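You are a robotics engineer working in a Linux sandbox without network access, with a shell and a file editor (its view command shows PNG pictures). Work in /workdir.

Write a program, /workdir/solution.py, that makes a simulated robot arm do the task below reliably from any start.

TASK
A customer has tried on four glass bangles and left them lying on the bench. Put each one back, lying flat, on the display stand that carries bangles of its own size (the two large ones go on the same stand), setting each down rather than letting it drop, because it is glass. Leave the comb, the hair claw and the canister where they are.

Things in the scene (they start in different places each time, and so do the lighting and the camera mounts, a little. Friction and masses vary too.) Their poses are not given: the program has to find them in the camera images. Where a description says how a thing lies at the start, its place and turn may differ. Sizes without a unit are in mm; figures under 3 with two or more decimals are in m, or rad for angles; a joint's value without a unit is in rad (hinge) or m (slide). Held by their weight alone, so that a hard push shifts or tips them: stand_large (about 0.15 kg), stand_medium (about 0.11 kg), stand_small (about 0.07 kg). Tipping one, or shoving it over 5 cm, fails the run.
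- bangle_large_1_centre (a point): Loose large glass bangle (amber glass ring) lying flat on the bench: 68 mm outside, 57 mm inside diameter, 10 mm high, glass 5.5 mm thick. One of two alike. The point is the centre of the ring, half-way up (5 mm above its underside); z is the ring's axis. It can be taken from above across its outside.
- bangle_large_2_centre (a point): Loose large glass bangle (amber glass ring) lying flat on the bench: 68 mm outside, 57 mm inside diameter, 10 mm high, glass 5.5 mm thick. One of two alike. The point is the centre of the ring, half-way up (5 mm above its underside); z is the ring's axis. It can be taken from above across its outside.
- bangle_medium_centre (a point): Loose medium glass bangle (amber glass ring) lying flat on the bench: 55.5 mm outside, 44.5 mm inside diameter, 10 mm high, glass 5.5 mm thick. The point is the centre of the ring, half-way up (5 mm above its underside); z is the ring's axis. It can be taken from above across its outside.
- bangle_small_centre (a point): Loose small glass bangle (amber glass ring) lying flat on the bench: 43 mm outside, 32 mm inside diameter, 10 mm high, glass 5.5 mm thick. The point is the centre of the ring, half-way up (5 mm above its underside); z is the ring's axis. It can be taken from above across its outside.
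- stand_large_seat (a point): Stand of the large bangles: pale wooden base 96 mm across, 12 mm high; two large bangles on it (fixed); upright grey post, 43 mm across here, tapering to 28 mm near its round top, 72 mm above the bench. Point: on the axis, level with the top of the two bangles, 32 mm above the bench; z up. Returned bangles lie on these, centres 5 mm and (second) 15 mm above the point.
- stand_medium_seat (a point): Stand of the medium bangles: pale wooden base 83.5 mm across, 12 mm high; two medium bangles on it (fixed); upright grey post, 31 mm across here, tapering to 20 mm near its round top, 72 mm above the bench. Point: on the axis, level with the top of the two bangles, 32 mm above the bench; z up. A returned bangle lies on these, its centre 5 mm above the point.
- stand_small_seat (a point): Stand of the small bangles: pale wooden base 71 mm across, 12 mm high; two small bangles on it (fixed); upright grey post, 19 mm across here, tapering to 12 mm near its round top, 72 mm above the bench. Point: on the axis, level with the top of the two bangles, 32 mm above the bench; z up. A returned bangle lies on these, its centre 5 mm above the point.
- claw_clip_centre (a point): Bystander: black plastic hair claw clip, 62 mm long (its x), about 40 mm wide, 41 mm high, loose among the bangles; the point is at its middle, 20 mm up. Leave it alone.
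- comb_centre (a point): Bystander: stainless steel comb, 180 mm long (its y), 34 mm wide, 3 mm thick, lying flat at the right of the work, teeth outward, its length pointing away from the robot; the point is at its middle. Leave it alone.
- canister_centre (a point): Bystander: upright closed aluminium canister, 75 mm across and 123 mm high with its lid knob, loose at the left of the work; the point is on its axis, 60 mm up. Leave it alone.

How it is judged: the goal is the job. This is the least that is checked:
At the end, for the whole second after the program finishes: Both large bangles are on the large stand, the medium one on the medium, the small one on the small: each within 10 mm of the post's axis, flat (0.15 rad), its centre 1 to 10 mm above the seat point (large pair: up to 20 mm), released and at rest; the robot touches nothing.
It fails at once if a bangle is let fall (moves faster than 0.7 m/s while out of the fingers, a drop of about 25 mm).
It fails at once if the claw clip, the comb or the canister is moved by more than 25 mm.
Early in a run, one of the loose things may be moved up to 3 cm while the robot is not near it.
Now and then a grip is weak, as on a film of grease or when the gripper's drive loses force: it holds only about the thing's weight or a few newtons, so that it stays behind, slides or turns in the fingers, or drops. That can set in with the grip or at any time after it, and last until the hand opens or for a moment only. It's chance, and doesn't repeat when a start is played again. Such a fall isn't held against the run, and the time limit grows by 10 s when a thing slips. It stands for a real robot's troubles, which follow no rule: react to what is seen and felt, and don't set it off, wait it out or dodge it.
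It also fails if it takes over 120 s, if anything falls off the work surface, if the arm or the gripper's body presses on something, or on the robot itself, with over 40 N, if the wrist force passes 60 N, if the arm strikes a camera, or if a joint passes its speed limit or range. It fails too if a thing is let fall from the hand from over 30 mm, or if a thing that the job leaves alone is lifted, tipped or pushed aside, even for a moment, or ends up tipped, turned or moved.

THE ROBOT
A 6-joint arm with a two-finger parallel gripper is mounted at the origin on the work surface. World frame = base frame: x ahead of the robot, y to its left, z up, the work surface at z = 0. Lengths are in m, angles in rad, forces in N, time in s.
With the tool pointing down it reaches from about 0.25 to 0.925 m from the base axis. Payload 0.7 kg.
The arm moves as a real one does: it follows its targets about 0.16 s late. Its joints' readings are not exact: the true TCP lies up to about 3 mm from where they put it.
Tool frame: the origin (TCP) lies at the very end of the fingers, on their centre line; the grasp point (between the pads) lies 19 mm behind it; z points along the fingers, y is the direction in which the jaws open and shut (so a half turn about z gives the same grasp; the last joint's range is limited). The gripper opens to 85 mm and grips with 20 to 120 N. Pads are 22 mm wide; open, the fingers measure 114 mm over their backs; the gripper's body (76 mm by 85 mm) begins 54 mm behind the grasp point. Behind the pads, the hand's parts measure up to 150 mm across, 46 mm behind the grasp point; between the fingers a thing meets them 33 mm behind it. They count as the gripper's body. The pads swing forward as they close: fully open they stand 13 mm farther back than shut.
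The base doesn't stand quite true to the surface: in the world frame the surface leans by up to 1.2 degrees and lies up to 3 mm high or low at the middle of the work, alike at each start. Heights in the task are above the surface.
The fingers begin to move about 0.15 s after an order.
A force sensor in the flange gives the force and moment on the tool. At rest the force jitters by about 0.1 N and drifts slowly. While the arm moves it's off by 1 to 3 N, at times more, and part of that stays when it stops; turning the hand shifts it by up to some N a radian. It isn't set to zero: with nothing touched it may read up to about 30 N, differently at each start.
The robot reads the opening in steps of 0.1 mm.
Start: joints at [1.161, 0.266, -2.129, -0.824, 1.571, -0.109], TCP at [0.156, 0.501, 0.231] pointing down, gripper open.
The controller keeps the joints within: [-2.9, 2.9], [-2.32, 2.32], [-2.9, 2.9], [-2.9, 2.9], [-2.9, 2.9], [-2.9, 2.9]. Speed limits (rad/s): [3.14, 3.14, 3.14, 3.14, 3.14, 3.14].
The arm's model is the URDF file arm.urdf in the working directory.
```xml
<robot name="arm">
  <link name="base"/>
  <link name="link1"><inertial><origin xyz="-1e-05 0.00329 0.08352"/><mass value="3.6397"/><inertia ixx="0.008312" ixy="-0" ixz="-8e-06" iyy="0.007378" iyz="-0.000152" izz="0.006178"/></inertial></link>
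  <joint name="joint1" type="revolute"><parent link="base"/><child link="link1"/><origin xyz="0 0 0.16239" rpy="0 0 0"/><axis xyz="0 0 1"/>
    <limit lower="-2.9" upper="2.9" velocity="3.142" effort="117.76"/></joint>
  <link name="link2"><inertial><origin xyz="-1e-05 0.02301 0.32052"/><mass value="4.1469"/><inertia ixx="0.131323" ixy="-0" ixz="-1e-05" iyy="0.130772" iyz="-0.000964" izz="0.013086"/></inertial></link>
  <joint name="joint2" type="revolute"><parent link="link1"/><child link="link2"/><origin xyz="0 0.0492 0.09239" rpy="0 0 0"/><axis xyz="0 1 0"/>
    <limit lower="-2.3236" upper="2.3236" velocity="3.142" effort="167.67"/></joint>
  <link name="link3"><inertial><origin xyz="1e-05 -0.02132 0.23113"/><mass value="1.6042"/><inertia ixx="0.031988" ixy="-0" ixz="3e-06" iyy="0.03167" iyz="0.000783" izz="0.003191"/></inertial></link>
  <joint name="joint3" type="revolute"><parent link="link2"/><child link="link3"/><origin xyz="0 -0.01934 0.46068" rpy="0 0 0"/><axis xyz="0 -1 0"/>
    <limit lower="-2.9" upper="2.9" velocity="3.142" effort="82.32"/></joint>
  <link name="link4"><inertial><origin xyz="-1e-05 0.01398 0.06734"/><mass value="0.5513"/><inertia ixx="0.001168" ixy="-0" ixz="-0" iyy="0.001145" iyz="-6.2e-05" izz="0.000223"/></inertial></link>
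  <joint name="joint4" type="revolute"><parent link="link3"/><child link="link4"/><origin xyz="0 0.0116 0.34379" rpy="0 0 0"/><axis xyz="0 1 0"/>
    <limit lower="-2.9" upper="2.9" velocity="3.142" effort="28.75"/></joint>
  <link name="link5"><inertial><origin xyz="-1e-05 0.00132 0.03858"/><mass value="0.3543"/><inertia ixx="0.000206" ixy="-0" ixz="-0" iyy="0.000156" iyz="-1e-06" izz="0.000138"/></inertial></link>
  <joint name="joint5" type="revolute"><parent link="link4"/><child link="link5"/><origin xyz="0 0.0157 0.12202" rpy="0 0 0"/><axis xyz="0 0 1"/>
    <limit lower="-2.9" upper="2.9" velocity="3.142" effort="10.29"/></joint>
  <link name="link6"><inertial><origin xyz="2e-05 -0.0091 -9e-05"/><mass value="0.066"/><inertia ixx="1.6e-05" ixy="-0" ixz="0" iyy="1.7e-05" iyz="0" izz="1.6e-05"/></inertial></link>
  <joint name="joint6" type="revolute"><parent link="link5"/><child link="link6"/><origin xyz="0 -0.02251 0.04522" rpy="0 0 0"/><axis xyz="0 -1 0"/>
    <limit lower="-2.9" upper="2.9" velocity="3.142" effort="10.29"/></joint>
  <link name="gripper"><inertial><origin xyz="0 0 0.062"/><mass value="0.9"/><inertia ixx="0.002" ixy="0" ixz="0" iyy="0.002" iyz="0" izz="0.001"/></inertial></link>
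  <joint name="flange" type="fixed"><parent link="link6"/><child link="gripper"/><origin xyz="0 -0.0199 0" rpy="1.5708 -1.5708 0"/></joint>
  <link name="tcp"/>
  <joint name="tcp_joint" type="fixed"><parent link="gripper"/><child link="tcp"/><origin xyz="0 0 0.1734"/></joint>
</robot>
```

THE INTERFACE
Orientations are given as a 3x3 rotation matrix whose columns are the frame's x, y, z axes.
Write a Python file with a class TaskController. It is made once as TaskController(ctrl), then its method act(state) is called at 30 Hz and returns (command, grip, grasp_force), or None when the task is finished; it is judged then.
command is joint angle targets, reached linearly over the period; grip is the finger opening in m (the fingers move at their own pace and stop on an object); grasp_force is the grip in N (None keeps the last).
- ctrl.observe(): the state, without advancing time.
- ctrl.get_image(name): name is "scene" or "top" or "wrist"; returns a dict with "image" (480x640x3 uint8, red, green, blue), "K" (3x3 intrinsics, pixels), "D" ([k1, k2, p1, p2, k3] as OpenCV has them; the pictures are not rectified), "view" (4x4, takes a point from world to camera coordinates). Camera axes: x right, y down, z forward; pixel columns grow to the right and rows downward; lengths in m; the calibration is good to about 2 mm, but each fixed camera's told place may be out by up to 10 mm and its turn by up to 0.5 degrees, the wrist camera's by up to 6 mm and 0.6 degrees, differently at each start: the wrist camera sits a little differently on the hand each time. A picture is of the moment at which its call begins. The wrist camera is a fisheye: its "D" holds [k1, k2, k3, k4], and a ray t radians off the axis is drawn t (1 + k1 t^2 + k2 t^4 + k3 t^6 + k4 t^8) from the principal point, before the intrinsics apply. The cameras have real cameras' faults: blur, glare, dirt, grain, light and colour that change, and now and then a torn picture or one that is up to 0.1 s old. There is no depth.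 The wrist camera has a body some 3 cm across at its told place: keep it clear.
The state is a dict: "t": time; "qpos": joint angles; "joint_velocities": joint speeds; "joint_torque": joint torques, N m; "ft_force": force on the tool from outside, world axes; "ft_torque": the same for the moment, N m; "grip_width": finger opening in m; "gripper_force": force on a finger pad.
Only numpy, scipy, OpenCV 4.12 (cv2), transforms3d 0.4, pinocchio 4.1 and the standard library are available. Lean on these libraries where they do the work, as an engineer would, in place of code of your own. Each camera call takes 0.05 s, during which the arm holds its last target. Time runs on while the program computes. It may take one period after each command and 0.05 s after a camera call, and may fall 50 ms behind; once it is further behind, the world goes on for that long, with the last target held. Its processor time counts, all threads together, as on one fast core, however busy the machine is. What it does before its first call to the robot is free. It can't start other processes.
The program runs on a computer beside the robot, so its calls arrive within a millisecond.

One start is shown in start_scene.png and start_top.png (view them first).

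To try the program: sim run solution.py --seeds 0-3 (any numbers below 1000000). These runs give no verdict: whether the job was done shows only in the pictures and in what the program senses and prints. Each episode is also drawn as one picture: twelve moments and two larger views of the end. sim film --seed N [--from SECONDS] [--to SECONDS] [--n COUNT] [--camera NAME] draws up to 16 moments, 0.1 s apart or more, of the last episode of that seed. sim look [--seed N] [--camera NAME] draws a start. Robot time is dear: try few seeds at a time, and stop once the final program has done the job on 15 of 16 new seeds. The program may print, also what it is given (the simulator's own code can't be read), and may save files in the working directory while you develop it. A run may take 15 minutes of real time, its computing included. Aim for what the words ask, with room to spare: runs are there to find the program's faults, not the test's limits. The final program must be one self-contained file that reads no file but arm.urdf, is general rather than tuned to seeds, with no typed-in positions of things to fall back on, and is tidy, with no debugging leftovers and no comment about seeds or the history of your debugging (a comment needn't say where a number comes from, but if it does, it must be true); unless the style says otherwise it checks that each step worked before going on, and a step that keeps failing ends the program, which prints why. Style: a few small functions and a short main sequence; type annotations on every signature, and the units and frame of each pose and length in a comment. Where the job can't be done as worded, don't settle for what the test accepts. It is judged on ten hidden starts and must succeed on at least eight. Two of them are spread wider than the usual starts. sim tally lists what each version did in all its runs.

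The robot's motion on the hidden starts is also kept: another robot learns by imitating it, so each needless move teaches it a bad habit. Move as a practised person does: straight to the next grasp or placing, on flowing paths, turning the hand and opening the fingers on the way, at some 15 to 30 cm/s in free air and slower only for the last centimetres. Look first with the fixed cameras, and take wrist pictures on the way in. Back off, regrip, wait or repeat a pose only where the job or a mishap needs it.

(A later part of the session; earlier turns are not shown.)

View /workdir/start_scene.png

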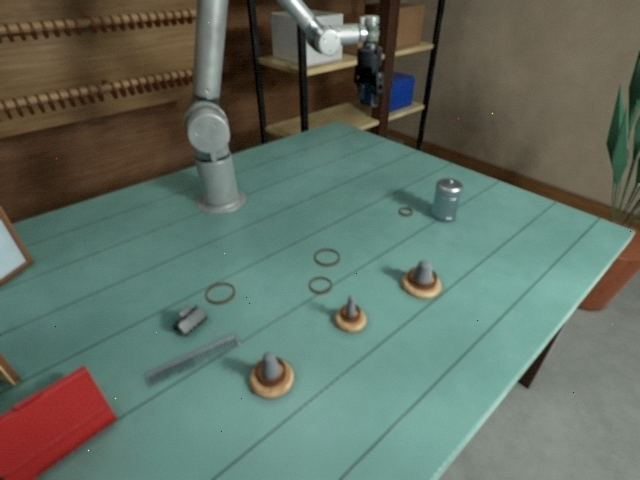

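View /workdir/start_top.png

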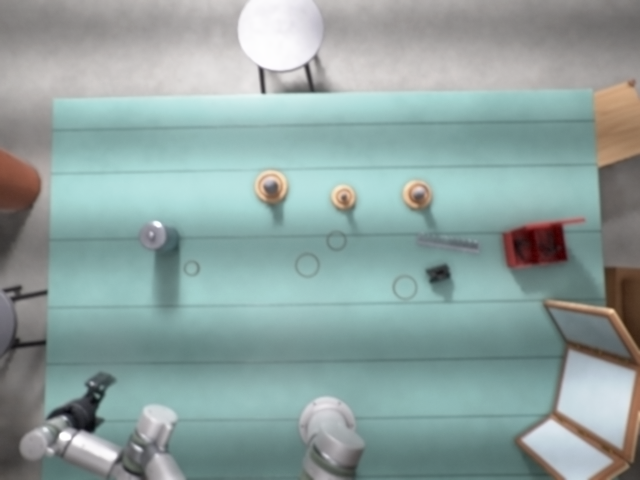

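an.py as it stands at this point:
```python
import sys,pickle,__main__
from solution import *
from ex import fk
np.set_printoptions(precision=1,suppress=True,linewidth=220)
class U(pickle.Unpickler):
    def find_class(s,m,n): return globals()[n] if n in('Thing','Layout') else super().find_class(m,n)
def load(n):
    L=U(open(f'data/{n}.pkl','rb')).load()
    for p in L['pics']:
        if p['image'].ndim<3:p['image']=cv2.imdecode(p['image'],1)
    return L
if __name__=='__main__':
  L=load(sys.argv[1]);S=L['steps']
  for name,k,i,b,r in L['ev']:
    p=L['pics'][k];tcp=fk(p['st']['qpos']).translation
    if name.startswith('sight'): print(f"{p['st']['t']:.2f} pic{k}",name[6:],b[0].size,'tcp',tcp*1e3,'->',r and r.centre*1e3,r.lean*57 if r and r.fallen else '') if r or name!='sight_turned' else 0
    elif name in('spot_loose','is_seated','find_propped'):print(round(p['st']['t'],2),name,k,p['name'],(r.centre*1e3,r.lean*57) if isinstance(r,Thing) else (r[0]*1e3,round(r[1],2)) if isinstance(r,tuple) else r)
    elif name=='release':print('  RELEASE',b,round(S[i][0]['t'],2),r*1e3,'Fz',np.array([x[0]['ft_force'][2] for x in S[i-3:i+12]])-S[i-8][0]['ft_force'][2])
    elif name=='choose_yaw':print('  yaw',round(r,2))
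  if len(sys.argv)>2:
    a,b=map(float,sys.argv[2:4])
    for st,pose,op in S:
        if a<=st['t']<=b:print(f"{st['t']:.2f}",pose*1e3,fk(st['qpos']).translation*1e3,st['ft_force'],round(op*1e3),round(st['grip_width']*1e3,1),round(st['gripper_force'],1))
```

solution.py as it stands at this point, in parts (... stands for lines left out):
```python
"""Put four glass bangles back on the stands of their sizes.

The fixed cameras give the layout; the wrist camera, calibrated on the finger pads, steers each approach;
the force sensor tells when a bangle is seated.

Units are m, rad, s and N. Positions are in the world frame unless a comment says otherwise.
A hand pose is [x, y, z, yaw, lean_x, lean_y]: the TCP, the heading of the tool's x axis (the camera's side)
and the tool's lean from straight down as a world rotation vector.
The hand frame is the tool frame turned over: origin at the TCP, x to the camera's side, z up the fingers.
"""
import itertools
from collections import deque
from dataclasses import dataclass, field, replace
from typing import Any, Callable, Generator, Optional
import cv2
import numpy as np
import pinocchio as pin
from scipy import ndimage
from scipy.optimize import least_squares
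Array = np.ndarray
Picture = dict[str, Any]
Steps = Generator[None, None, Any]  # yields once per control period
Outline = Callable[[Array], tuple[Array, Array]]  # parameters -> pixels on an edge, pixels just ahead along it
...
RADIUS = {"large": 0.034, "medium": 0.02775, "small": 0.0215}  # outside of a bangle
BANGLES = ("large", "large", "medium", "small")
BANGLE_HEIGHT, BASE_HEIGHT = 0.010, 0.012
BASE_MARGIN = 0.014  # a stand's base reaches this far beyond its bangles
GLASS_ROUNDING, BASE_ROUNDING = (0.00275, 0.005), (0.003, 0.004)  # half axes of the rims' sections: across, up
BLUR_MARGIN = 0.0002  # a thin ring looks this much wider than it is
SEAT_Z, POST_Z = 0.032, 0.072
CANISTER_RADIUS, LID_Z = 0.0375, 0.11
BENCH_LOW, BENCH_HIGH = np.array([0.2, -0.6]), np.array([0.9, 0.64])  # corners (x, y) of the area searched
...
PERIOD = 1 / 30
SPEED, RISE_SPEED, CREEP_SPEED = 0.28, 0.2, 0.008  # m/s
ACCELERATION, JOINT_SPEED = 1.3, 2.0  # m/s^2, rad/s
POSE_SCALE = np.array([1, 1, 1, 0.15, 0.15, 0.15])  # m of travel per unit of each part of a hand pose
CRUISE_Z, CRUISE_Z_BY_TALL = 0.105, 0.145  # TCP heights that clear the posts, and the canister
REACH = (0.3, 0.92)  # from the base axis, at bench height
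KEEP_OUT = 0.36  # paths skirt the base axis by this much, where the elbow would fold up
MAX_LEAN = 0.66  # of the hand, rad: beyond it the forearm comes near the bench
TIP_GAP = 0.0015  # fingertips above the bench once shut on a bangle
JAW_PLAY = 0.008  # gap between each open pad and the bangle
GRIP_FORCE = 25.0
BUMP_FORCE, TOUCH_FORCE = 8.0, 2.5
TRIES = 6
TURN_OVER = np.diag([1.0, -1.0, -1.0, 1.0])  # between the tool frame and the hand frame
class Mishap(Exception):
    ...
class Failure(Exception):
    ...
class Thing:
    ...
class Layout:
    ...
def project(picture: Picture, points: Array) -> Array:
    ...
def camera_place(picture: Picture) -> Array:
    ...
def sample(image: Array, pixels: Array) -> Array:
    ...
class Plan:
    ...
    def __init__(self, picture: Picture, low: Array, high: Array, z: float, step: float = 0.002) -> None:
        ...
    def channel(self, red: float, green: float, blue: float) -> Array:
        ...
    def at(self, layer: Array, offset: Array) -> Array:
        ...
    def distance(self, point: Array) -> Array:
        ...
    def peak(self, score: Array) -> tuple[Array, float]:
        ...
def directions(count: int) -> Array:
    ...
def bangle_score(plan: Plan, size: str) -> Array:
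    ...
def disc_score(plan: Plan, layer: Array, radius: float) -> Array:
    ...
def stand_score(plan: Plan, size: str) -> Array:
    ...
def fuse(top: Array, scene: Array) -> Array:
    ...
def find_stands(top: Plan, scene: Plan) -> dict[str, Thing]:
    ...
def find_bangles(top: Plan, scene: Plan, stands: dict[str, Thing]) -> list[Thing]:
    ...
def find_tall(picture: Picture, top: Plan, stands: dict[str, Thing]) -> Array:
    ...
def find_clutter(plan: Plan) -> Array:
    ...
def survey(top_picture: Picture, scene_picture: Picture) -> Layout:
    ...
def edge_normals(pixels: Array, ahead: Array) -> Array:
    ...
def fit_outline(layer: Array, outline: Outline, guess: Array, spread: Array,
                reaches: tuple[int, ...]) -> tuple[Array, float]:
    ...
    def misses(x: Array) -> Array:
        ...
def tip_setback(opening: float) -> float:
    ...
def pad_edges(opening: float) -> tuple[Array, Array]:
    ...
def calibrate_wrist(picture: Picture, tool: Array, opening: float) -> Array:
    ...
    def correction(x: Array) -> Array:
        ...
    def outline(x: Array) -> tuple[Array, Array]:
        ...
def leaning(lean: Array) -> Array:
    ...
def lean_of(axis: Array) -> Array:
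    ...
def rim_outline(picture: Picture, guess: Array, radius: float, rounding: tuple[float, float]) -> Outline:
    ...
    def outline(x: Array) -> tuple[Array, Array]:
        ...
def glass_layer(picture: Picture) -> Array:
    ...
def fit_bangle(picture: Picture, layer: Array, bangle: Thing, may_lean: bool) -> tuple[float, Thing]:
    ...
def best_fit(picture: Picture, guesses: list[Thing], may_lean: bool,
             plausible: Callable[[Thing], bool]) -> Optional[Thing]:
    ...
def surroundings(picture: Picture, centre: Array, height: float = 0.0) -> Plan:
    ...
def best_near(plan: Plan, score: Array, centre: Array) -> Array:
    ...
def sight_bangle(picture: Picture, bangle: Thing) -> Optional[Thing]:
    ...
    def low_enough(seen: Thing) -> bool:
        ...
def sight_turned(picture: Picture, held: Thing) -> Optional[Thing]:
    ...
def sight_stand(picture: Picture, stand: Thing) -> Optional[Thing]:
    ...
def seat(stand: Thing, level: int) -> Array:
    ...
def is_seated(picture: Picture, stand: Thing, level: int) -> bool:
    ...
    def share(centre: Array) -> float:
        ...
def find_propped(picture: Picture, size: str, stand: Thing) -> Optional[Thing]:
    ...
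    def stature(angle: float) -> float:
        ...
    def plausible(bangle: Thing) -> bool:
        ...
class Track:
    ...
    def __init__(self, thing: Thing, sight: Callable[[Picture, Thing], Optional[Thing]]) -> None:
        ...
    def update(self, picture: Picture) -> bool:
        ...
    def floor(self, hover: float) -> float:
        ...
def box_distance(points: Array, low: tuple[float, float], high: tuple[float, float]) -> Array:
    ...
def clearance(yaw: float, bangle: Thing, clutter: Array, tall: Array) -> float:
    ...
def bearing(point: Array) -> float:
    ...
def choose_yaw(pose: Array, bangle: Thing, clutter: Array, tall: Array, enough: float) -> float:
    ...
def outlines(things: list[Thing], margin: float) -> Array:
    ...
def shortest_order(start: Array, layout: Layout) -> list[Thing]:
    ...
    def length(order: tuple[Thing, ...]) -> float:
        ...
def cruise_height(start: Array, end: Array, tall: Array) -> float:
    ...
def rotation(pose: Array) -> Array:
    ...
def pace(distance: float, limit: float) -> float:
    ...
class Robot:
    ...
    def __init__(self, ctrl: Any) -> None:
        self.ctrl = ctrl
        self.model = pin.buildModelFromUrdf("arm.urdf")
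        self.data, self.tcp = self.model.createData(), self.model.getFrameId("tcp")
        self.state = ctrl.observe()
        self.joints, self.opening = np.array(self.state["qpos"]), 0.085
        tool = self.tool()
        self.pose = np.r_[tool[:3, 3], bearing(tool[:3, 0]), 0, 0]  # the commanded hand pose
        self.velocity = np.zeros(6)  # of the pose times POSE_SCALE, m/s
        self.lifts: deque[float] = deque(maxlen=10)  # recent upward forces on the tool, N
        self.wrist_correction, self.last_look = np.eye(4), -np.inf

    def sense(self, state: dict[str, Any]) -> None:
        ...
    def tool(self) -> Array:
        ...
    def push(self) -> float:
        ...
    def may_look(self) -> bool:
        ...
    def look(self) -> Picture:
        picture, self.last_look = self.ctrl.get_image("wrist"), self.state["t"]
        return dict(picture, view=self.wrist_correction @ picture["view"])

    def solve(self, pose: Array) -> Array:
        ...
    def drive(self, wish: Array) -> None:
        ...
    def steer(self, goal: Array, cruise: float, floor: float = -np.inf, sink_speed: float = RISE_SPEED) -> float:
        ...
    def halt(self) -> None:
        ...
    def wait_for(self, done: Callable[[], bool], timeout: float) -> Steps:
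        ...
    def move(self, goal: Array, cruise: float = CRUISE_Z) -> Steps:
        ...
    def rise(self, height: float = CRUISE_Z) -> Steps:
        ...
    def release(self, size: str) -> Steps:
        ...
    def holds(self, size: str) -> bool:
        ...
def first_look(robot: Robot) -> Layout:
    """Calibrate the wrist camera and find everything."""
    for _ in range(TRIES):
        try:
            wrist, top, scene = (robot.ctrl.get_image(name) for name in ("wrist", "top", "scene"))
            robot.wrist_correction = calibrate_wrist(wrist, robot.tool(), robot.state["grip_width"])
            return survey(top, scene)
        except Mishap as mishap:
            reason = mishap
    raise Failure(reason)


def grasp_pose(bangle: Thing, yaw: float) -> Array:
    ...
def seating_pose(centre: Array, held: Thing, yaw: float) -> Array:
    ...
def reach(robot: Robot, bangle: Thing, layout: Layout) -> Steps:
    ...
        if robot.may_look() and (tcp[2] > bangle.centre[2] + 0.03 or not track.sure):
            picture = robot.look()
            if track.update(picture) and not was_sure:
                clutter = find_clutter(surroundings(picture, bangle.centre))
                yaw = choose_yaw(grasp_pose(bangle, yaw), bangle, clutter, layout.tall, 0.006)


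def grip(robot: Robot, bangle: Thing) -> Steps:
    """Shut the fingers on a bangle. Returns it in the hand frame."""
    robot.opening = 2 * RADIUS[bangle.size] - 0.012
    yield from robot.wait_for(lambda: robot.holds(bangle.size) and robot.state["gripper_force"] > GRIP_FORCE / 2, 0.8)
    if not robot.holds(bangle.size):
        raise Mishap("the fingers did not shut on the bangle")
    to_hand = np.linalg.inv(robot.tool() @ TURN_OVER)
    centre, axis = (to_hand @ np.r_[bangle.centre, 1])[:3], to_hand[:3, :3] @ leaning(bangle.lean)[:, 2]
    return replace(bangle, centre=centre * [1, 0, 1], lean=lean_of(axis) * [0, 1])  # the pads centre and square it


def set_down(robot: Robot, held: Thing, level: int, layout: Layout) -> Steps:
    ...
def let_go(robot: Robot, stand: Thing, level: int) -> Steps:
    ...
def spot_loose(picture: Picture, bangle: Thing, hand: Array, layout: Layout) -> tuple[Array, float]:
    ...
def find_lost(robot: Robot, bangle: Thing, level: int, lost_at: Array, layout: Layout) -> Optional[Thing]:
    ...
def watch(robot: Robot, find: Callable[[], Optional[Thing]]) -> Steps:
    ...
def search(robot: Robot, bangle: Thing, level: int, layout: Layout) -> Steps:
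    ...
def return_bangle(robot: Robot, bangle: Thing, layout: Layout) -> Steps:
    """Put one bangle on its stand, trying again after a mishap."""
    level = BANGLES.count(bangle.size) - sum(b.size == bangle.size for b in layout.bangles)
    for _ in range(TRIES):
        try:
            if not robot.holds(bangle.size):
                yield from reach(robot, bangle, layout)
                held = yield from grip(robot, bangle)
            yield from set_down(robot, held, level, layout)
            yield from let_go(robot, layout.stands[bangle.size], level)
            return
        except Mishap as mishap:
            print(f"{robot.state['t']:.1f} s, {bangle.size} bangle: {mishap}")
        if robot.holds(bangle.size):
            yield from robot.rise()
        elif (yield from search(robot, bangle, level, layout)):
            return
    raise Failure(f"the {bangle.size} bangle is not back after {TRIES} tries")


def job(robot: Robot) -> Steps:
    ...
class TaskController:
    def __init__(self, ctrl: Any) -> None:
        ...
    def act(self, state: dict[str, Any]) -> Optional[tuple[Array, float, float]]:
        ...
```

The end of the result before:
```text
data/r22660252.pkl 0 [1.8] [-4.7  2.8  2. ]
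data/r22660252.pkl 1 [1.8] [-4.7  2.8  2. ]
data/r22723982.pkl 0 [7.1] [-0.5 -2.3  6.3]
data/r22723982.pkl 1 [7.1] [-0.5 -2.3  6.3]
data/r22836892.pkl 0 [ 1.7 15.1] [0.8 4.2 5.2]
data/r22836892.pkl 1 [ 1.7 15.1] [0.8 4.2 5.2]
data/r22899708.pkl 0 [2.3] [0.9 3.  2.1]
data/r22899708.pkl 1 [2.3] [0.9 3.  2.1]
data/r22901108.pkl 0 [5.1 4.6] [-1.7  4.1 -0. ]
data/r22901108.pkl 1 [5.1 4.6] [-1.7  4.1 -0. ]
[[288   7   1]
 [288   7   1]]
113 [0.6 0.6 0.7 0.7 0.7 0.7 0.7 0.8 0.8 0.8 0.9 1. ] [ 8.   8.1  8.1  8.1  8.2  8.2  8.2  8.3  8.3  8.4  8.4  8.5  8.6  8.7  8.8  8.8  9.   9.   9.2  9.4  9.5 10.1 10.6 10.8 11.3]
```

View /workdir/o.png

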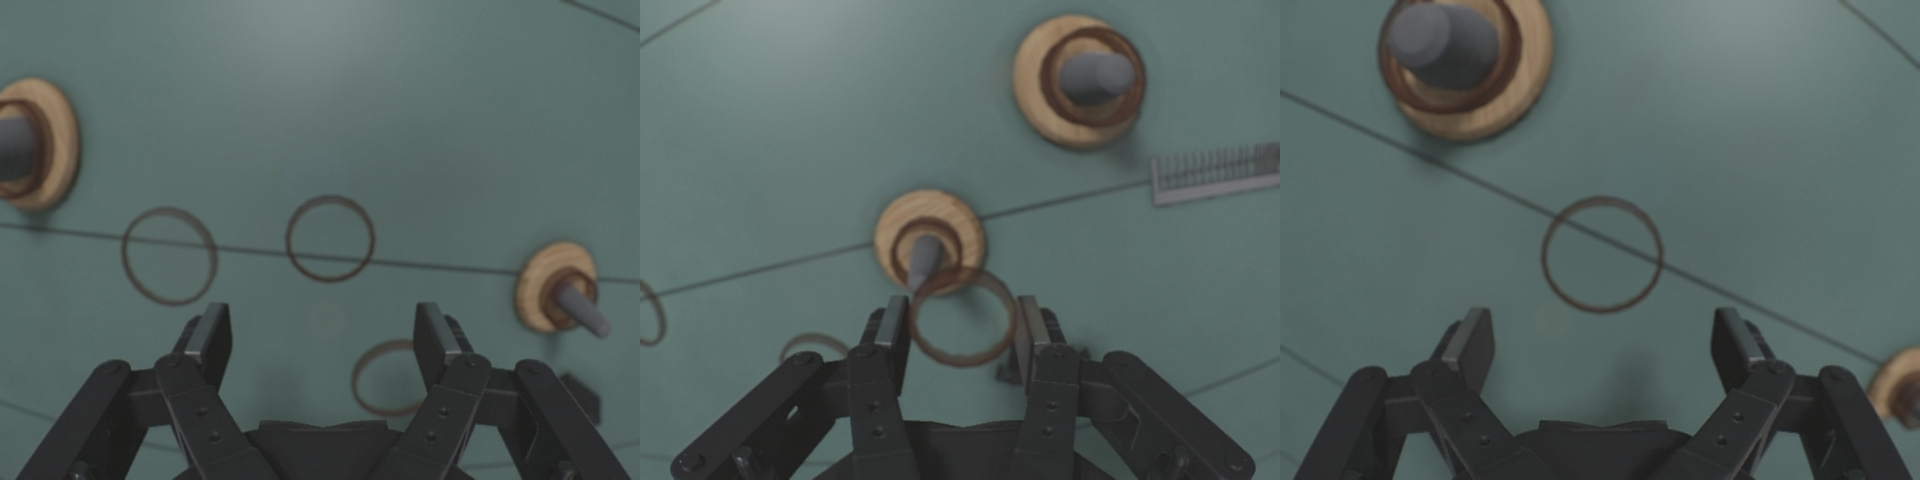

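```bash
cd /workdir && cp solution.py v12.py && python3 - <<'E'
s=open('solution.py').read()
def rep(a,b):
    global s
    assert s.count(a)==1,a
    s=s.replace(a,b)
rep("the force sensor tells when a bangle is seated.","the force sensor tells when the fingertips meet the bench and when a bangle is seated.")
rep("""        self.wrist_correction, self.last_look = np.eye(4), -np.inf
""","""        self.wrist_correction, self.last_look = np.eye(4), -np.inf
        self.height_error = 0.0  # things lie this much higher than the wrist camera puts them, m
""")
rep("""        return dict(picture, view=self.wrist_correction @ picture["view"])
""","""        lowered = pin.SE3(np.eye(3), np.array([0, 0, -self.height_error])).homogeneous
        return dict(picture, view=self.wrist_correction @ picture["view"] @ lowered)
""")
rep('''def grip(robot: Robot, bangle: Thing) -> Steps:
    """Shut the fingers on a bangle. Returns it in the hand frame."""
    robot.opening = 2 * RADIUS[bangle.size] - 0.012
    yield from robot.wait_for(lambda: robot.holds(bangle.size) and robot.state["gripper_force"] > GRIP_FORCE / 2, 0.8)
''','''def shut(robot: Robot, size: str) -> Steps:
    """Shut the fingers on a bangle so that their tips, which swing down as they do, only creep.
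    If they meet the bench first they open again. Returns how much too low the hand then is (m), otherwise 0."""
    wide, snug = robot.opening, 2 * RADIUS[size]
    ramp = np.linspace(wide, snug, round((tip_setback(wide) - tip_setback(snug)) / (CREEP_SPEED * PERIOD)))
    for opening in np.r_[ramp, np.full(24, snug - 0.012)]:
        robot.opening = opening
        robot.drive(np.zeros(6))
        yield
        width = robot.state["grip_width"]
        if width > snug + 0.002 and robot.push() > TOUCH_FORCE:
            robot.opening = wide
            return max(robot.tool()[2, 3] - robot.pose[2], 0) + tip_setback(width) - tip_setback(snug) + TIP_GAP
        if robot.holds(size) and robot.state["gripper_force"] > GRIP_FORCE / 2:
            break
    return 0.0


def grip(robot: Robot, bangle: Thing) -> Steps:
    """Take hold of a bangle, a little higher if the bench is felt. Returns the bangle in the hand frame."""
    too_low = yield from shut(robot, bangle.size)
    if too_low:
        print(f"{robot.state['t']:.1f} s, {bangle.size} bangle: it lies {too_low * 1000:.1f} mm higher than it looked")
        bangle.centre[2] += too_low
        robot.height_error += 0 if bangle.fallen else too_low
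        goal = grasp_pose(bangle, robot.pose[3])
        yield from robot.rise(goal[2] + 0.015)  # the joints stick on a smaller step
        while robot.steer(goal, CRUISE_Z) > 0.001:
            yield
        yield from shut(robot, bangle.size)
''')
rep('''    for _ in range(TRIES):
        try:
            if not robot.holds(bangle.size):
''','''    for attempt in range(TRIES):
        try:
            if not robot.holds(bangle.size):
                robot.height_error -= TIP_GAP * (attempt > 1)  # lost twice: the grip may be too high
''')
open('solution.py','w').write(s)
E
awk 'length>120' solution.py; cat solution.py devtail.py > dev.py; sim run dev.py --seeds 109 | tee run.txt; python3 an.py $(grep -o 'r[0-9]\{8\}' run.txt) 4.1 7.6
```

```text
seed 109: ran (34.03 s, 0.43 s of it while the program computed)
  peaks (forces smoothed over 0.04 s; joint_speed as a share of its limit): {'wrist_N': 59.28, 'joint_speed': 0.27}
  printed:
    11.9 s, small bangle: it lies 2.7 mm higher than it looked
    32.7 s: all bangles are back
    LOG r23159767
seed 109 drawn, picture: /workdir/pics/film_65_109.png
1 run
  yaw -1.24
2.67 pic3 bangle large tcp [521.6 315.2 180.7] -> [574.1 302.2   3. ] 
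2.86 pic4 bangle large tcp [543.7 304.5 168.6] -> [573.5 303.    1.6] 
  yaw -1.24
3.04 pic5 bangle large tcp [559.2 303.5 157.5] -> [573.2 303.4   1. ] 
3.23 pic6 bangle large tcp [568.1 303.7 133. ] -> [573.  303.6   0.6] 
3.41 pic7 bangle large tcp [573.1 304.4 106.1] -> [572.9 303.8   0.7] 
3.59 pic8 bangle large tcp [575.6 305.2  80.2] -> [572.9 303.9   0.9] 
3.77 pic9 bangle large tcp [575.2 305.   52.7] -> [572.9 304.1   0.8] 
  yaw -1.56
6.56 pic10 stand large tcp [647.2 166.7 147.7] -> [679.4 129.   -0.7] 
6.56 pic10 turned large tcp [647.2 166.7 147.7] -> [ 0.2 -0.   9.5] 
6.74 pic11 stand large tcp [660.5 141.7 146.6] -> [679.4 129.5  -1.5] 
6.92 pic12 stand large tcp [670.6 131.9 139.8] -> [679.5 129.8  -2.3] 
7.11 pic13 stand large tcp [676.1 130.2 121.5] -> [679.4 130.   -2.5] 
7.29 pic14 stand large tcp [679.5 130.2 103.9] -> [679.5 130.1  -2.5] 
7.47 pic15 stand large tcp [681.7 130.3  86.7] -> [679.6 130.   -2.3] 
  RELEASE large 8.76 [679.5 130.1  22.4] Fz [ 0.1  0.2  1.8  3.4  4.7  5.2  5.   4.7  0.1  1.2 -0.3  0.9  0.3  0.4 -0. ]
8.99 is_seated 16 wrist True
  yaw -1.7
10.21 pic17 bangle small tcp [527.9  44.5 103.7] -> [484.4  35.6   3.7] 
10.39 pic18 bangle small tcp [505.1  32.8 103.9] -> [484.9  36.3   2.3] 
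  yaw -1.61
10.57 pic19 bangle small tcp [493.   32.5 101.7] -> [485.2  36.5   1.7] 
10.76 pic20 bangle small tcp [488.9  32.7  86.7] -> [485.3  36.4   2.2] 
10.94 pic21 bangle small tcp [487.4  32.8  60.6] -> [485.3  36.7   2.3] 
11.12 pic22 bangle small tcp [487.   32.8  35.2] -> [485.3  37.    2.5] 
  yaw -2.09
14.81 pic23 stand small tcp [ 623.  -217.6  106.6] -> [ 648.1 -257.7    3.2] 
14.99 pic24 stand small tcp [ 635.4 -241.8  106.3] -> [ 648.3 -257.3    2.1] 
15.18 pic25 stand small tcp [ 643.5 -252.5  104.8] -> [ 648.5 -257.     1.4] 
15.36 pic26 stand small tcp [ 646.7 -255.5   90.2] -> [ 648.5 -257.1    1.6] 
  RELEASE small 17.21 [ 648.6 -257.    26.7] Fz [ 2.2  2.6 -0.2  0.3 -0.   5.7  4.7  6.1 -0.6  0.1 -1.  -0.8 -0.8 -0.6 -0.6]
17.44 is_seated 27 wrist True
  yaw -2.16
18.76 pic28 bangle medium tcp [ 450.1 -208.2  103.3] -> [ 404.2 -177.2    8.5] 
18.94 pic29 bangle medium tcp [ 424.5 -200.6  103.5] -> [ 404.7 -177.1    7.6] 
  yaw -2.07
19.12 pic30 bangle medium tcp [ 411.8 -191.8  103.9] -> [ 404.9 -177.2    7.2] 
19.31 pic31 bangle medium tcp [ 408.4 -183.9  101.6] -> [ 405.  -177.3    7.1] 
19.49 pic32 bangle medium tcp [ 406.4 -180.2   79.6] -> [ 405.  -177.4    7.8] 
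19.68 pic33 bangle medium tcp [ 405.9 -179.3   53. ] -> [ 405.1 -177.4    8.1] 
  yaw -1.68
22.43 pic34 stand medium tcp [646.4 -41.7 106.4] -> [728.3   7.2   0.4] 
22.68 pic35 stand medium tcp [680.9 -21.7 106.3] -> [729.1   7.9  -0.6] 
22.86 pic36 stand medium tcp [702.7  -8.4 106.3] -> [729.5   8.1  -0.7] 
23.04 pic37 stand medium tcp [716.8   0.3 105.9] -> [729.6   8.2  -0.1] 
23.23 pic38 stand medium tcp [724.9   5.4  98.5] -> [729.6   8.2   0.1] 
23.41 pic39 stand medium tcp [727.7   7.4  80. ] -> [729.7   8.1  -0.1] 
  RELEASE medium 24.76 [730.1   8.1  26.6] Fz [-0.2 -0.1  0.3  3.4  3.7  4.2  4.   4.2 -0.2  0.6 -0.7  0.3 -0.   0.3 -0.2]
24.99 is_seated 40 wrist True
  yaw -1.89
26.11 pic41 bangle large tcp [610.5 -81.6 104.3] -> [574.8 -99.    6.4] 
26.29 pic42 bangle large tcp [591.5 -96.7 104.2] -> [575.3 -98.4   5.1] 
  yaw -1.89
26.48 pic43 bangle large tcp [ 582.  -100.2   97.9] -> [575.5 -98.1   4.4] 
26.66 pic44 bangle large tcp [578.  -99.1  74.4] -> [575.7 -98.    4.7] 
26.84 pic45 bangle large tcp [577.  -98.8  47.8] -> [575.9 -97.9   4.9] 
  yaw -1.53
29.49 pic46 stand large tcp [656.2  75.8 107.1] -> [679.4 129.    1.6] 
29.68 pic47 stand large tcp [667.5 102.1 106.5] -> [679.5 129.6   2.3] 
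29.86 pic48 stand large tcp [674.1 116.5 105.5] -> [679.7 130.1   1.2] 
30.04 pic49 stand large tcp [677.4 124.9  98.8] -> [679.7 130.1   1.6] 
30.23 pic50 stand large tcp [678.9 128.1  81. ] -> [679.8 130.    2.6] 
  RELEASE large 31.64 [679.8 129.5  34.4] Fz [ 0.7 -0.   0.4  3.2  4.   4.1  4.   3.8 -0.2  0.6 -0.1  0.4  0.1  0.8  0.3]
31.88 is_seated 51 wrist True
4.12 [  572.9   303.9    -6.6 -1239.4     0.      0.1] [572.6 304.    5.9] [ -2.8   5.  -13.7] 84 84.0 0.0
4.16 [  572.9   303.9    -7.6 -1239.4     0.      0.1] [572.2 303.8   2.6] [ -1.8   4.6 -13.7] 84 84.0 0.0
4.19 [  572.9   303.9    -8.3 -1239.4     0.      0.1] [571.9 303.6  -0.3] [ -2.3   5.4 -14.1] 84 84.0 0.0
4.22 [  572.9   303.9    -8.8 -1239.4     0.      0.1] [571.5 303.5  -2.8] [ -2.7   5.6 -13.8] 84 84.0 0.0
4.26 [  572.9   303.9    -9.2 -1239.4     0.      0.1] [571.3 303.4  -4.8] [ -3.    4.9 -13.9] 84 84.0 0.0
4.29 [  572.9   303.9    -9.2 -1239.4     0.      0.1] [571.1 303.3  -6.4] [ -2.4   4.9 -13.2] 83 84.0 0.0
4.33 [  572.9   303.9    -9.2 -1239.4     0.      0.1] [571.  303.2  -7.6] [ -2.6   5.5 -13.5] 82 84.0 0.0
4.36 [  572.9   303.9    -9.2 -1239.4     0.      0.1] [570.9 303.2  -8.5] [ -3.    5.3 -13.9] 81 84.0 0.0
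4.39 [  572.9   303.9    -9.2 -1239.4     0.      0.1] [570.8 303.2  -9.2] [ -2.7   5.1 -13.5] 81 84.0 0.0
4.42 [  572.9   303.9    -9.2 -1239.4     0.      0.1] [570.9 303.2  -9.5] [ -2.8   5.2 -13.9] 80 84.0 0.0
4.46 [  572.9   303.9    -9.2 -1239.4     0.      0.1] [571.2 303.3  -9.6] [ -3.2   5.4 -13.3] 79 83.4 0.0
4.49 [  572.9   303.9    -9.2 -1239.4     0.      0.1] [571.5 303.5  -9.5] [ -3.4   5.3 -14.1] 78 82.6 0.0
4.53 [  572.9   303.9    -9.2 -1239.4     0.      0.1] [571.9 303.6  -9.4] [ -3.    5.2 -14.1] 77 81.8 0.0
4.56 [  572.9   303.9    -9.2 -1239.4     0.      0.1] [572.1 303.7  -9.2] [ -3.3   5.2 -13.6] 76 81.0 0.0
4.59 [  572.9   303.9    -9.2 -1239.4     0.      0.1] [572.3 303.8  -9.1] [ -2.5   4.7 -13.6] 76 80.0 0.0
4.62 [  572.9   303.9    -9.2 -1239.4     0.      0.1] [572.4 303.9  -9.1] [ -2.5   5.4 -13.5] 75 79.2 0.0
4.66 [  572.9   303.9    -9.2 -1239.4     0.      0.1] [572.5 303.9  -9. ] [ -2.6   4.7 -13.4] 74 78.4 0.0
4.69 [  572.9   303.9    -9.2 -1239.4     0.      0.1] [572.6 303.9  -9. ] [ -2.7   4.9 -13.5] 73 77.6 0.0
4.72 [  572.9   303.9    -9.2 -1239.4     0.      0.1] [572.6 304.   -9. ] [ -2.9   5.3 -13.6] 72 76.7 0.0
4.76 [  572.9   303.9    -9.2 -1239.4     0.      0.1] [572.7 304.   -9.1] [ -2.9   4.8 -13.4] 71 75.9 0.0
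4.79 [  572.9   303.9    -9.2 -1239.4     0.      0.1] [572.7 304.   -9.1] [ -2.7   5.  -13.7] 71 75.1 0.0
4.83 [  572.9   303.9    -9.2 -1239.4     0.      0.1] [572.7 304.   -9.1] [ -2.7   5.1 -13.2] 70 74.2 0.0
4.86 [  572.9   303.9    -9.2 -1239.4     0.      0.1] [572.7 304.   -9.1] [ -2.7   5.  -13.6] 69 73.3 0.0
4.89 [  572.9   303.9    -9.2 -1239.4     0.      0.1] [572.8 304.   -9.1] [ -2.8   5.1 -13.3] 68 72.5 0.0
4.92 [  572.9   303.9    -9.2 -1239.4     0.      0.1] [572.8 304.   -9.1] [ -2.8   5.1 -13.5] 56 71.7 0.0
4.96 [  572.9   303.9    -9.2 -1239.4     0.      0.1] [572.8 304.   -9.1] [ -3.    5.2 -13.5] 56 70.9 0.0
4.99 [  572.9   303.9    -9.2 -1239.4     0.      0.1] [572.8 304.   -9.1] [ -3.    4.8 -13.5] 56 69.9 0.0
5.03 [  572.9   303.9    -9.2 -1239.4     0.      0.1] [572.8 304.   -9.1] [ -2.8   5.2 -13.4] 56 69.1 0.1
5.06 [  572.9   303.9    -9.2 -1239.4     0.      0.1] [572.9 304.1  -9. ] [-4.3  4.4 -8.1] 56 68.3 6.2
5.09 [  572.9   303.9    -7.7 -1239.4     0.      0.1] [573.3 304.3  -8.7] [-5.2  3.7 -3.5] 56 67.3 26.3
5.12 [  572.9   303.9    -4.9 -1239.4     0.      0.1] [573.6 304.4  -8.5] [-3.7  4.8 -8.7] 56 67.3 27.1
5.16 [  572.9   303.9    -0.5 -1239.4     0.      0.1] [573.7 304.3  -8.5] [-3.2  6.1 -9. ] 56 67.2 27.3
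5.19 [  572.9   303.9     5.3 -1239.4     0.      0.1] [573.7 304.3  -8.5] [-3.   6.  -9.1] 56 67.2 27.3
5.22 [  572.9   303.9    11.9 -1239.4     0.      0.1] [573.7 304.2  -8.5] [ -2.1   5.9 -11. ] 56 67.2 27.2
5.26 [  572.9   303.9    18.6 -1239.4     0.      0.1] [573.2 303.9  -8.3] [ -2.6   5.3 -15.2] 56 67.2 28.1
5.29 [  572.9   303.9    25.3 -1239.4     0.      0.1] [572.8 303.6  -6.8] [ -2.6   4.7 -16.2] 56 67.2 28.1
5.33 [  572.9   303.9    31.9 -1239.4     0.      0.1] [572.8 303.6  -3.4] [ -3.3   4.9 -15.9] 56 67.2 28.1
5.36 [  572.9   303.9    38.6 -1239.4     0.      0.1] [573.4 303.8   1.6] [ -3.3   4.9 -14.9] 56 67.2 28.1
5.39 [  572.9   303.9    45.3 -1239.4     0.      0.1] [574.1 304.1   7.8] [ -3.5   4.4 -13.6] 56 67.2 28.1
5.42 [  572.9   303.9    51.9 -1239.4     0.      0.1] [574.6 304.3  14.3] [ -2.7   6.  -13.7] 56 67.2 28.1
5.46 [  572.9   303.9    58.6 -1239.4     0.      0.1] [574.9 304.4  21. ] [ -1.8   5.6 -14. ] 56 67.2 28.1
5.49 [  572.9   303.9    65.3 -1239.4     0.      0.1] [575.1 304.5  27.8] [ -2.2   4.6 -14.4] 56 67.2 28.1
5.53 [  572.9   303.9    71.9 -1239.4     0.      0.1] [575.3 304.6  34.5] [ -1.8   5.3 -14.6] 56 67.2 28.1
5.56 [  572.9   303.9    78.6 -1239.4     0.      0.1] [575.4 304.6  41.2] [ -3.5   5.7 -14.8] 56 67.2 28.1
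5.59 [  572.9   303.9    85.3 -1239.4     0.      0.1] [575.3 304.6  47.8] [ -3.2   5.8 -14.4] 56 67.2 28.1
5.62 [  572.9   303.9    91.9 -1239.4     0.      0.1] [575.1 304.5  54.4] [ -1.9   5.5 -13.8] 56 67.2 28.1
5.66 [  572.9   303.9    98.6 -1239.4     0.      0.1] [574.7 304.3  60.8] [ -3.2   4.8 -13.9] 56 67.2 28.1
5.69 [  572.9   303.9   105.  -1239.4     0.      0.1] [574.1 304.1  67.1] [ -2.9   5.1 -14.7] 56 67.2 28.1
5.72 [  573.6   302.7   111.1 -1241.5     0.      0.1] [573.5 303.8  73.3] [ -2.3   4.9 -14.6] 56 67.2 28.1
5.76 [  574.9   300.3   116.9 -1245.6     0.      0.1] [572.7 303.5  79.4] [ -2.    4.7 -14.5] 56 67.2 28.1
5.79 [  576.8   296.7   122.3 -1251.7     0.      0.1] [572.3 303.3  85.7] [ -2.4   4.9 -14. ] 56 67.2 28.1
5.83 [  579.4   291.9   127.1 -1259.8     0.      0.1] [572.3 303.1  92. ] [ -3.1   4.4 -14.1] 56 67.2 28.1
5.86 [  582.6   286.    131.4 -1269.8     0.      0.1] [572.7 302.4  98.4] [ -2.9   5.  -14.3] 56 67.2 28.1
5.89 [  586.3   279.1   134.8 -1281.4     0.      0.1] [573.6 301.  104.6] [ -3.    4.8 -14.6] 56 67.2 28.1
5.92 [  590.5   271.3   137.1 -1294.5     0.      0.1] [574.9 298.9 110.5] [ -2.8   6.4 -13.8] 56 67.2 28.1
5.96 [  594.7   263.5   139.  -1307.8     0.      0.1] [576.8 295.7 116. ] [ -2.8   6.2 -13.8] 56 67.2 28.1
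5.99 [  598.9   255.6   140.6 -1321.2     0.      0. ] [579.2 291.5 121.1] [ -3.2   6.2 -14.4] 56 67.2 28.1
6.03 [  603.2   247.6   141.9 -1334.6     0.      0. ] [582.1 286.3 125.5] [ -3.7   6.1 -14.1] 56 67.2 28.1
6.06 [  607.5   239.6   142.8 -1348.1     0.      0. ] [585.5 280.3 129.2] [ -3.7   5.4 -14.2] 56 67.2 28.1
6.09 [  611.8   231.7   143.6 -1361.6     0.      0. ] [589.2 273.6 132.3] [ -3.4   4.9 -13.4] 56 67.2 28.1
6.12 [  616.1   223.6   144.1 -1375.1     0.      0. ] [593.2 266.3 134.7] [ -2.8   5.1 -13.7] 56 67.2 28.1
6.16 [  620.5   215.6   144.4 -1388.7     0.      0. ] [597.2 258.8 136.7] [ -3.1   5.8 -14.2] 56 67.2 28.1
6.19 [  624.8   207.6   144.6 -1402.2     0.1     0. ] [601.3 251.1 138.2] [ -3.2   5.3 -13. ] 56 67.2 28.1
6.22 [  629.1   199.6   144.8 -1415.8     0.1     0. ] [605.5 243.2 139.4] [ -3.    6.2 -13.8] 56 67.2 28.1
6.26 [  633.4   191.6   144.9 -1429.3     0.1     0. ] [609.7 235.3 140.3] [ -2.8   5.7 -13. ] 56 67.2 28.1
6.29 [  637.7   183.6   144.9 -1442.8     0.1     0. ] [613.9 227.3 141.2] [ -3.9   5.6 -13.2] 56 67.2 28.1
6.33 [  641.7   176.1   144.9 -1455.4     0.1     0. ] [618.2 219.3 142.3] [ -3.6   4.9 -13.3] 56 67.2 28.1
6.36 [  645.5   169.1   145.  -1467.2     0.1     0. ] [622.7 211.3 143.5] [ -3.9   4.7 -14. ] 56 67.2 28.1
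6.39 [  649.    162.7   145.  -1478.2     0.1     0. ] [627.1 203.4 144.9] [ -3.6   5.2 -14.6] 56 67.2 28.1
6.42 [  652.2   156.6   145.  -1488.3     0.1     0. ] [631.6 195.5 146.1] [ -2.2   4.2 -14.1] 56 67.2 28.1
6.46 [  655.2   151.1   145.  -1497.7     0.1     0. ] [635.9 187.9 147. ] [ -2.7   5.8 -14.4] 56 67.2 28.1
6.49 [  657.9   146.1   145.  -1506.2     0.1     0. ] [639.9 180.4 147.4] [ -2.9   5.8 -13.5] 56 67.2 28.1
6.53 [  660.4   141.5   145.  -1514.      0.1     0. ] [643.7 173.3 147.7] [ -2.6   5.  -13.3] 56 67.2 28.1
6.56 [  662.6   137.3   145.  -1521.      0.1     0. ] [647.2 166.7 147.7] [ -1.9   4.8 -13.2] 56 67.2 28.1
6.64 [  665.3   134.5   145.  -1527.9     0.1     0. ] [654.7 152.3 147.5] [ -2.5   3.7 -13.7] 56 67.2 28.1
6.67 [  668.1   132.5   143.7 -1534.3     0.1     0. ] [656.8 148.2 147.3] [ -2.5   4.1 -13.6] 56 67.2 28.1
6.71 [  670.8   130.9   141.2 -1540.2     0.1     0. ] [658.6 144.8 146.9] [ -2.4   4.4 -14.1] 56 67.2 28.1
6.74 [  673.1   130.    137.3 -1545.      0.1     0. ] [660.5 141.7 146.6] [ -2.5   4.  -13.5] 56 67.2 28.1
6.83 [  674.8   129.9   132.7 -1548.1     0.1     0. ] [666.1 135.7 145. ] [ -2.8   4.5 -13.8] 56 67.2 28.1
6.86 [  676.1   129.8   128.  -1550.5     0.1     0. ] [667.9 134.  143.9] [ -2.3   4.3 -13.3] 56 67.2 28.1
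6.89 [  677.1   129.7   123.3 -1552.4     0.1     0. ] [669.4 132.8 142.3] [ -2.3   4.6 -13. ] 56 67.2 28.1
6.92 [  677.9   129.6   118.7 -1553.8     0.1     0. ] [670.6 131.9 139.8] [ -2.5   4.4 -13.2] 56 67.2 28.1
7.01 [  678.4   129.7   114.  -1554.8     0.1     0. ] [673.8 130.7 131.3] [ -2.1   4.9 -14.1] 56 67.2 28.1
7.04 [  678.8   129.7   109.3 -1555.5     0.1     0. ] [674.5 130.4 127.8] [ -2.6   5.4 -14.4] 56 67.2 28.1
7.08 [  679.    129.8   104.7 -1556.      0.1     0. ] [675.3 130.3 124.7] [ -2.2   4.5 -13.7] 56 67.2 28.1
7.11 [  679.2   129.8   100.  -1556.3     0.1     0. ] [676.1 130.2 121.5] [ -2.8   4.3 -13.4] 56 67.2 28.1
7.19 [  679.3   129.8    95.3 -1556.5     0.1     0. ] [677.8 130.1 112.7] [ -3.4   4.7 -13.9] 56 67.2 28.1
7.22 [  679.3   129.9    90.7 -1556.6     0.1     0. ] [678.2 130.1 109.4] [ -3.5   3.7 -14.5] 56 67.2 28.1
7.26 [  679.4   129.9    86.  -1556.6     0.1     0. ] [678.8 130.1 106.6] [ -3.4   4.1 -13.2] 56 67.2 28.1
7.29 [  679.4   129.9    81.3 -1556.7     0.1     0. ] [679.5 130.2 103.9] [ -3.5   4.2 -13.6] 56 67.2 28.1
7.38 [  679.4   130.     76.7 -1556.7     0.1     0. ] [681.2 130.3  95.9] [ -2.2   4.1 -13.6] 56 67.2 28.1
7.41 [  679.4   130.     72.  -1556.7     0.1     0. ] [681.5 130.3  92.8] [ -2.5   4.1 -13.8] 56 67.2 28.1
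7.44 [  679.4   130.1    67.3 -1556.7     0.1     0. ] [681.6 130.3  89.9] [ -2.7   4.2 -13.4] 56 67.2 28.1
7.47 [  679.4   130.1    62.7 -1556.7     0.1     0. ] [681.7 130.3  86.7] [ -2.8   4.4 -13. ] 56 67.2 28.1
7.56 [  679.5   130.1    58.  -1556.7     0.1     0. ] [681.1 130.3  77.1] [ -1.7   5.  -13.9] 56 67.2 28.1
7.59 [  679.5   130.1    53.3 -1556.7     0.1     0. ] [680.5 130.2  73.4] [ -2.8   4.8 -13.9] 56 67.2 28.1
```

```bash
cd /workdir && python3 an.py r23159767 11.3 13.9 | grep '^1[0-9]\.[0-9]* \['
```

```text
11.31 [  485.3    36.7     1.5 -1614.7     0.      0. ] [485.4  33.5  16. ] [ -2.    4.5 -13.3] 59 59.0 0.0
11.34 [  485.3    36.8     0.2 -1614.7     0.      0. ] [485.   33.9  13.2] [ -2.    4.7 -13.9] 59 59.0 0.0
11.38 [  485.3    36.8    -0.8 -1614.7     0.      0. ] [484.5  34.4  10.4] [ -2.2   4.4 -13.5] 59 59.0 0.0
11.41 [  485.3    36.8    -1.5 -1614.7     0.      0. ] [484.   34.8   7.8] [ -1.7   4.3 -13.9] 59 59.0 0.0
11.44 [  485.3    36.8    -2.1 -1614.7     0.      0. ] [483.5  35.2   5.3] [ -2.1   4.2 -13.9] 59 59.0 0.0
11.47 [  485.3    36.8    -2.4 -1614.7     0.      0. ] [483.2  35.5   3.3] [ -2.2   4.2 -13.3] 59 59.0 0.0
11.51 [  485.3    36.8    -2.4 -1614.7     0.      0. ] [483.3  35.8   1.6] [ -2.    4.2 -13.9] 57 59.0 0.0
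11.54 [  485.3    36.8    -2.4 -1614.7     0.      0. ] [483.5  36.    0.4] [ -2.2   4.2 -13.3] 56 59.0 0.0
11.57 [  485.3    36.8    -2.4 -1614.7     0.      0. ] [483.8  36.2  -0.6] [ -2.2   4.6 -13.5] 54 59.0 0.0
11.61 [  485.3    36.8    -2.4 -1614.7     0.      0. ] [484.   36.3  -1.3] [ -2.2   3.9 -13.9] 53 59.0 0.0
11.64 [  485.3    36.8    -2.4 -1614.7     0.      0. ] [484.2  36.5  -1.7] [ -2.1   4.3 -13.6] 51 59.0 0.0
11.68 [  485.3    36.8    -2.4 -1614.7     0.      0. ] [484.4  36.5  -2. ] [ -2.6   3.8 -13.6] 49 58.0 0.0
11.71 [  485.3    36.8    -2.4 -1614.7     0.      0. ] [484.6  36.6  -2.1] [ -2.3   4.1 -13.5] 48 56.5 0.0
11.74 [  485.3    36.8    -2.4 -1614.7     0.      0. ] [484.7  36.7  -2.1] [ -2.4   4.2 -13.6] 46 54.9 0.0
11.78 [  485.3    36.8    -2.4 -1614.7     0.      0. ] [484.9  36.7  -2.1] [ -2.2   4.1 -13.2] 45 53.2 0.0
11.81 [  485.3    36.8    -2.4 -1614.7     0.      0. ] [485.   36.7  -2.1] [ -2.5   4.1 -13.5] 43 51.6 0.0
11.84 [  485.3    36.8    -2.4 -1614.7     0.      0. ] [485.   36.8  -2.1] [ -2.2   4.3 -13.2] 31 50.1 0.0
11.88 [  485.3    36.8    -1.  -1614.7     0.      0. ] [484.8  36.8  -2.1] [-22.1   4.3  10.1] 59 48.6 11.8
11.91 [  485.3    36.8     1.9 -1614.7     0.      0. ] [484.4  36.8  -2.1] [-37.7   3.4  36.1] 59 47.3 24.2
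11.94 [  485.3    36.8     4.7 -1614.7     0.      0. ] [483.9  36.9  -2. ] [-35.8   2.1  43.1] 59 46.4 27.8
11.97 [  485.3    36.8     7.  -1614.7     0.      0. ] [483.6  36.9  -1.9] [-37.1   2.   37.1] 59 45.6 25.2
12.01 [  485.3    36.8     8.9 -1614.7     0.      0. ] [482.7  36.9  -1.6] [-38.7   2.   32.9] 59 43.8 23.1
12.04 [  485.3    36.8    10.5 -1614.7     0.      0. ] [482.3  37.   -1.1] [ -1.3   5.6 -15.6] 59 44.1 0.0
12.07 [  485.3    36.8    11.7 -1614.7     0.      0. ] [483.4  37.    0.2] [ -1.3   3.9 -14. ] 59 48.6 0.0
12.11 [  485.3    36.8    12.6 -1614.7     0.      0. ] [484.1  37.    1.7] [ -3.    4.  -13.8] 59 53.4 0.0
12.14 [  485.3    36.8    13.3 -1614.7     0.      0. ] [484.3  37.    3.3] [ -3.2   4.2 -13.8] 59 57.9 0.0
12.18 [  485.3    36.8    13.3 -1614.7     0.      0. ] [484.5  36.9   5. ] [ -2.9   4.4 -14.1] 59 58.9 0.0
12.21 [  485.3    36.8    13.3 -1614.7     0.      0. ] [484.8  36.9   6.7] [ -2.1   4.  -13.6] 59 59.0 0.0
12.24 [  485.3    36.8    13.3 -1614.7     0.      0. ] [485.1  36.9   8.4] [ -2.3   4.8 -13.7] 59 59.0 0.0
12.28 [  485.3    36.8    11.8 -1614.7     0.      0. ] [485.4  36.9   9.8] [ -2.5   4.4 -13.6] 59 59.0 0.0
12.31 [  485.3    36.8     9.1 -1614.7     0.      0. ] [485.7  36.9  10.9] [ -2.5   4.3 -13.4] 59 59.0 0.0
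12.34 [  485.3    36.8     6.9 -1614.7     0.      0. ] [485.9  36.9  11.6] [ -2.4   4.4 -13.5] 59 59.0 0.0
12.38 [  485.3    36.8     5.  -1614.7     0.      0. ] [486.   36.9  11.9] [ -2.2   4.3 -12.8] 59 59.0 0.0
12.41 [  485.3    36.8     3.5 -1614.7     0.      0. ] [486.   36.9  11.9] [ -2.1   4.6 -13. ] 59 59.0 0.0
12.44 [  485.3    36.8     2.4 -1614.7     0.      0. ] [486.   36.9  11.6] [ -2.7   4.1 -13.2] 59 59.0 0.0
12.47 [  485.3    36.8     1.5 -1614.7     0.      0. ] [486.1  36.9  10.9] [ -2.5   4.5 -13.3] 59 59.0 0.0
12.51 [  485.3    36.8     0.9 -1614.7     0.      0. ] [486.2  36.9   9.7] [ -2.2   4.7 -13. ] 59 59.0 0.0
12.54 [  485.3    36.8     0.4 -1614.7     0.      0. ] [485.9  36.9   8.1] [ -2.6   4.4 -12.6] 59 59.0 0.0
12.57 [  485.3    36.8     0.1 -1614.7     0.      0. ] [485.5  36.9   6.4] [ -2.2   4.9 -13.3] 59 59.0 0.0
12.61 [  485.3    36.8     0.1 -1614.7     0.      0. ] [485.1  36.9   4.7] [ -2.4   4.6 -13.5] 57 59.0 0.0
12.64 [  485.3    36.8     0.1 -1614.7     0.      0. ] [484.8  36.9   3.4] [ -2.2   4.5 -13.7] 56 59.0 0.0
12.68 [  485.3    36.8     0.1 -1614.7     0.      0. ] [484.7  36.9   2.3] [ -2.1   4.5 -13.9] 54 59.0 0.0
12.71 [  485.3    36.8     0.1 -1614.7     0.      0. ] [484.7  36.9   1.5] [ -2.6   4.  -13.8] 53 59.0 0.0
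12.74 [  485.3    36.8     0.1 -1614.7     0.      0. ] [484.8  36.9   1. ] [ -2.    4.4 -13.5] 51 59.0 0.0
12.78 [  485.3    36.8     0.1 -1614.7     0.      0. ] [484.9  36.9   0.7] [ -2.9   4.5 -13.2] 49 58.0 0.0
12.81 [  485.3    36.8     0.1 -1614.7     0.      0. ] [485.   36.9   0.5] [ -2.3   4.1 -13.6] 48 56.5 0.0
12.84 [  485.3    36.8     0.1 -1614.7     0.      0. ] [485.   36.9   0.4] [ -2.4   4.1 -13.1] 46 54.9 0.0
12.88 [  485.3    36.8     0.1 -1614.7     0.      0. ] [485.1  36.9   0.4] [ -2.4   3.9 -13.3] 45 53.2 0.0
12.91 [  485.3    36.8     0.1 -1614.7     0.      0. ] [485.1  36.9   0.4] [ -2.6   4.3 -13.5] 43 51.6 0.0
12.94 [  485.3    36.8     0.1 -1614.7     0.      0. ] [485.2  36.9   0.3] [ -2.5   4.2 -13.6] 31 50.1 0.0
12.97 [  485.3    36.8     0.1 -1614.7     0.      0. ] [485.2  36.9   0.3] [ -2.6   4.3 -13.1] 31 48.5 0.0
13.01 [  485.3    36.8     0.1 -1614.7     0.      0. ] [485.2  36.9   0.3] [ -2.6   4.2 -13.3] 31 46.9 0.0
13.04 [  485.3    36.8     0.1 -1614.7     0.      0. ] [485.2  36.9   0.3] [ -2.6   4.4 -13. ] 31 45.2 0.0
13.07 [  485.3    36.8     0.1 -1614.7     0.      0. ] [485.2  36.9   0.3] [ -2.8   4.1 -13.7] 31 43.6 0.0
13.11 [  485.3    36.8     1.6 -1614.7     0.      0. ] [485.4  36.9   0.4] [-5.6  4.4 -1.2] 31 41.9 22.1
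13.14 [  485.3    36.8     4.5 -1614.7     0.      0. ] [485.7  36.9   0.6] [ -3.    4.5 -10.9] 31 41.8 24.9
13.18 [  485.3    36.8     8.8 -1614.7     0.      0. ] [485.7  36.9   0.6] [ -2.4   4.4 -11.1] 31 41.8 25.3
13.21 [  485.3    36.8    14.6 -1614.7     0.      0. ] [485.7  36.9   0.6] [ -2.2   4.4 -11.3] 31 41.8 25.3
13.24 [  485.3    36.8    21.2 -1614.7     0.      0. ] [485.5  36.9   0.6] [ -2.1   4.1 -13.5] 31 41.8 25.2
13.28 [  485.3    36.8    27.9 -1614.7     0.      0. ] [484.8  36.9   1.1] [ -2.2   4.5 -14.7] 31 41.8 25.3
13.31 [  485.3    36.8    34.6 -1614.7     0.      0. ] [484.5  36.9   2.9] [ -2.3   4.4 -15. ] 31 41.8 25.3
13.34 [  485.3    36.8    41.2 -1614.7     0.      0. ] [484.7  36.9   6.4] [ -3.    4.4 -14.9] 31 41.8 25.3
13.38 [  485.3    36.8    47.9 -1614.7     0.      0. ] [485.3  36.9  11.2] [ -1.7   4.  -15. ] 31 42.6 7.2
13.41 [  485.3    36.8    54.6 -1614.7     0.      0. ] [486.   36.9  16.9] [ -2.8   3.8 -15.7] 31 42.6 6.9
13.44 [  485.3    36.8    61.2 -1614.7     0.      0. ] [486.7  36.8  23.1] [ -2.5   3.6 -14.7] 31 42.6 6.9
13.47 [  485.9    35.5    67.6 -1616.6     0.      0. ] [487.1  36.8  29.6] [ -3.7   3.9 -14. ] 31 42.6 6.7
13.51 [  487.2    33.1    73.7 -1620.3     0.      0. ] [487.4  36.8  36.2] [ -2.9   3.5 -14. ] 31 42.7 6.1
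13.54 [  489.1    29.4    79.3 -1626.      0.      0. ] [487.4  36.8  42.8] [ -2.6   4.3 -13.8] 31 42.7 6.1
13.57 [  491.6    24.6    84.4 -1633.4     0.      0. ] [487.2  36.8  49.3] [ -1.9   4.6 -14. ] 31 42.7 6.1
13.61 [  494.7    18.7    88.9 -1642.5     0.      0. ] [486.6  36.8  55.4] [ -2.7   5.9 -14.4] 31 42.7 6.1
13.64 [  498.4    11.7    92.5 -1653.2     0.      0. ] [486.4  36.2  61.4] [ -2.8   5.9 -14.6] 31 42.7 6.1
13.68 [  502.5     4.     95.1 -1665.1     0.      0. ] [487.2  34.5  67.2] [ -2.7   5.3 -14.7] 31 42.7 6.1
13.71 [  506.6    -3.9    97.4 -1677.2     0.      0. ] [488.9  31.6  72.8] [ -2.8   5.5 -13.3] 31 42.7 6.1
13.74 [  510.7   -11.8    99.3 -1689.4     0.      0. ] [491.4  27.5  78. ] [ -2.3   4.7 -13.4] 31 42.7 6.0
13.78 [  514.9   -19.8   100.8 -1701.7     0.      0. ] [494.5  22.4  82.7] [ -3.    5.  -13.3] 31 42.7 6.0
13.81 [  519.1   -27.8   102.  -1714.      0.      0. ] [497.9  16.5  86.7] [ -3.7   4.2 -13.1] 31 42.7 6.0
13.84 [  523.4   -35.9   103.  -1726.4     0.      0. ] [501.6   9.8  90. ] [ -3.3   4.3 -12.6] 31 42.7 6.0
13.88 [  527.6   -44.    103.6 -1738.9     0.      0. ] [505.5   2.7  92.8] [ -2.4   3.7 -13.1] 31 42.7 6.0
```

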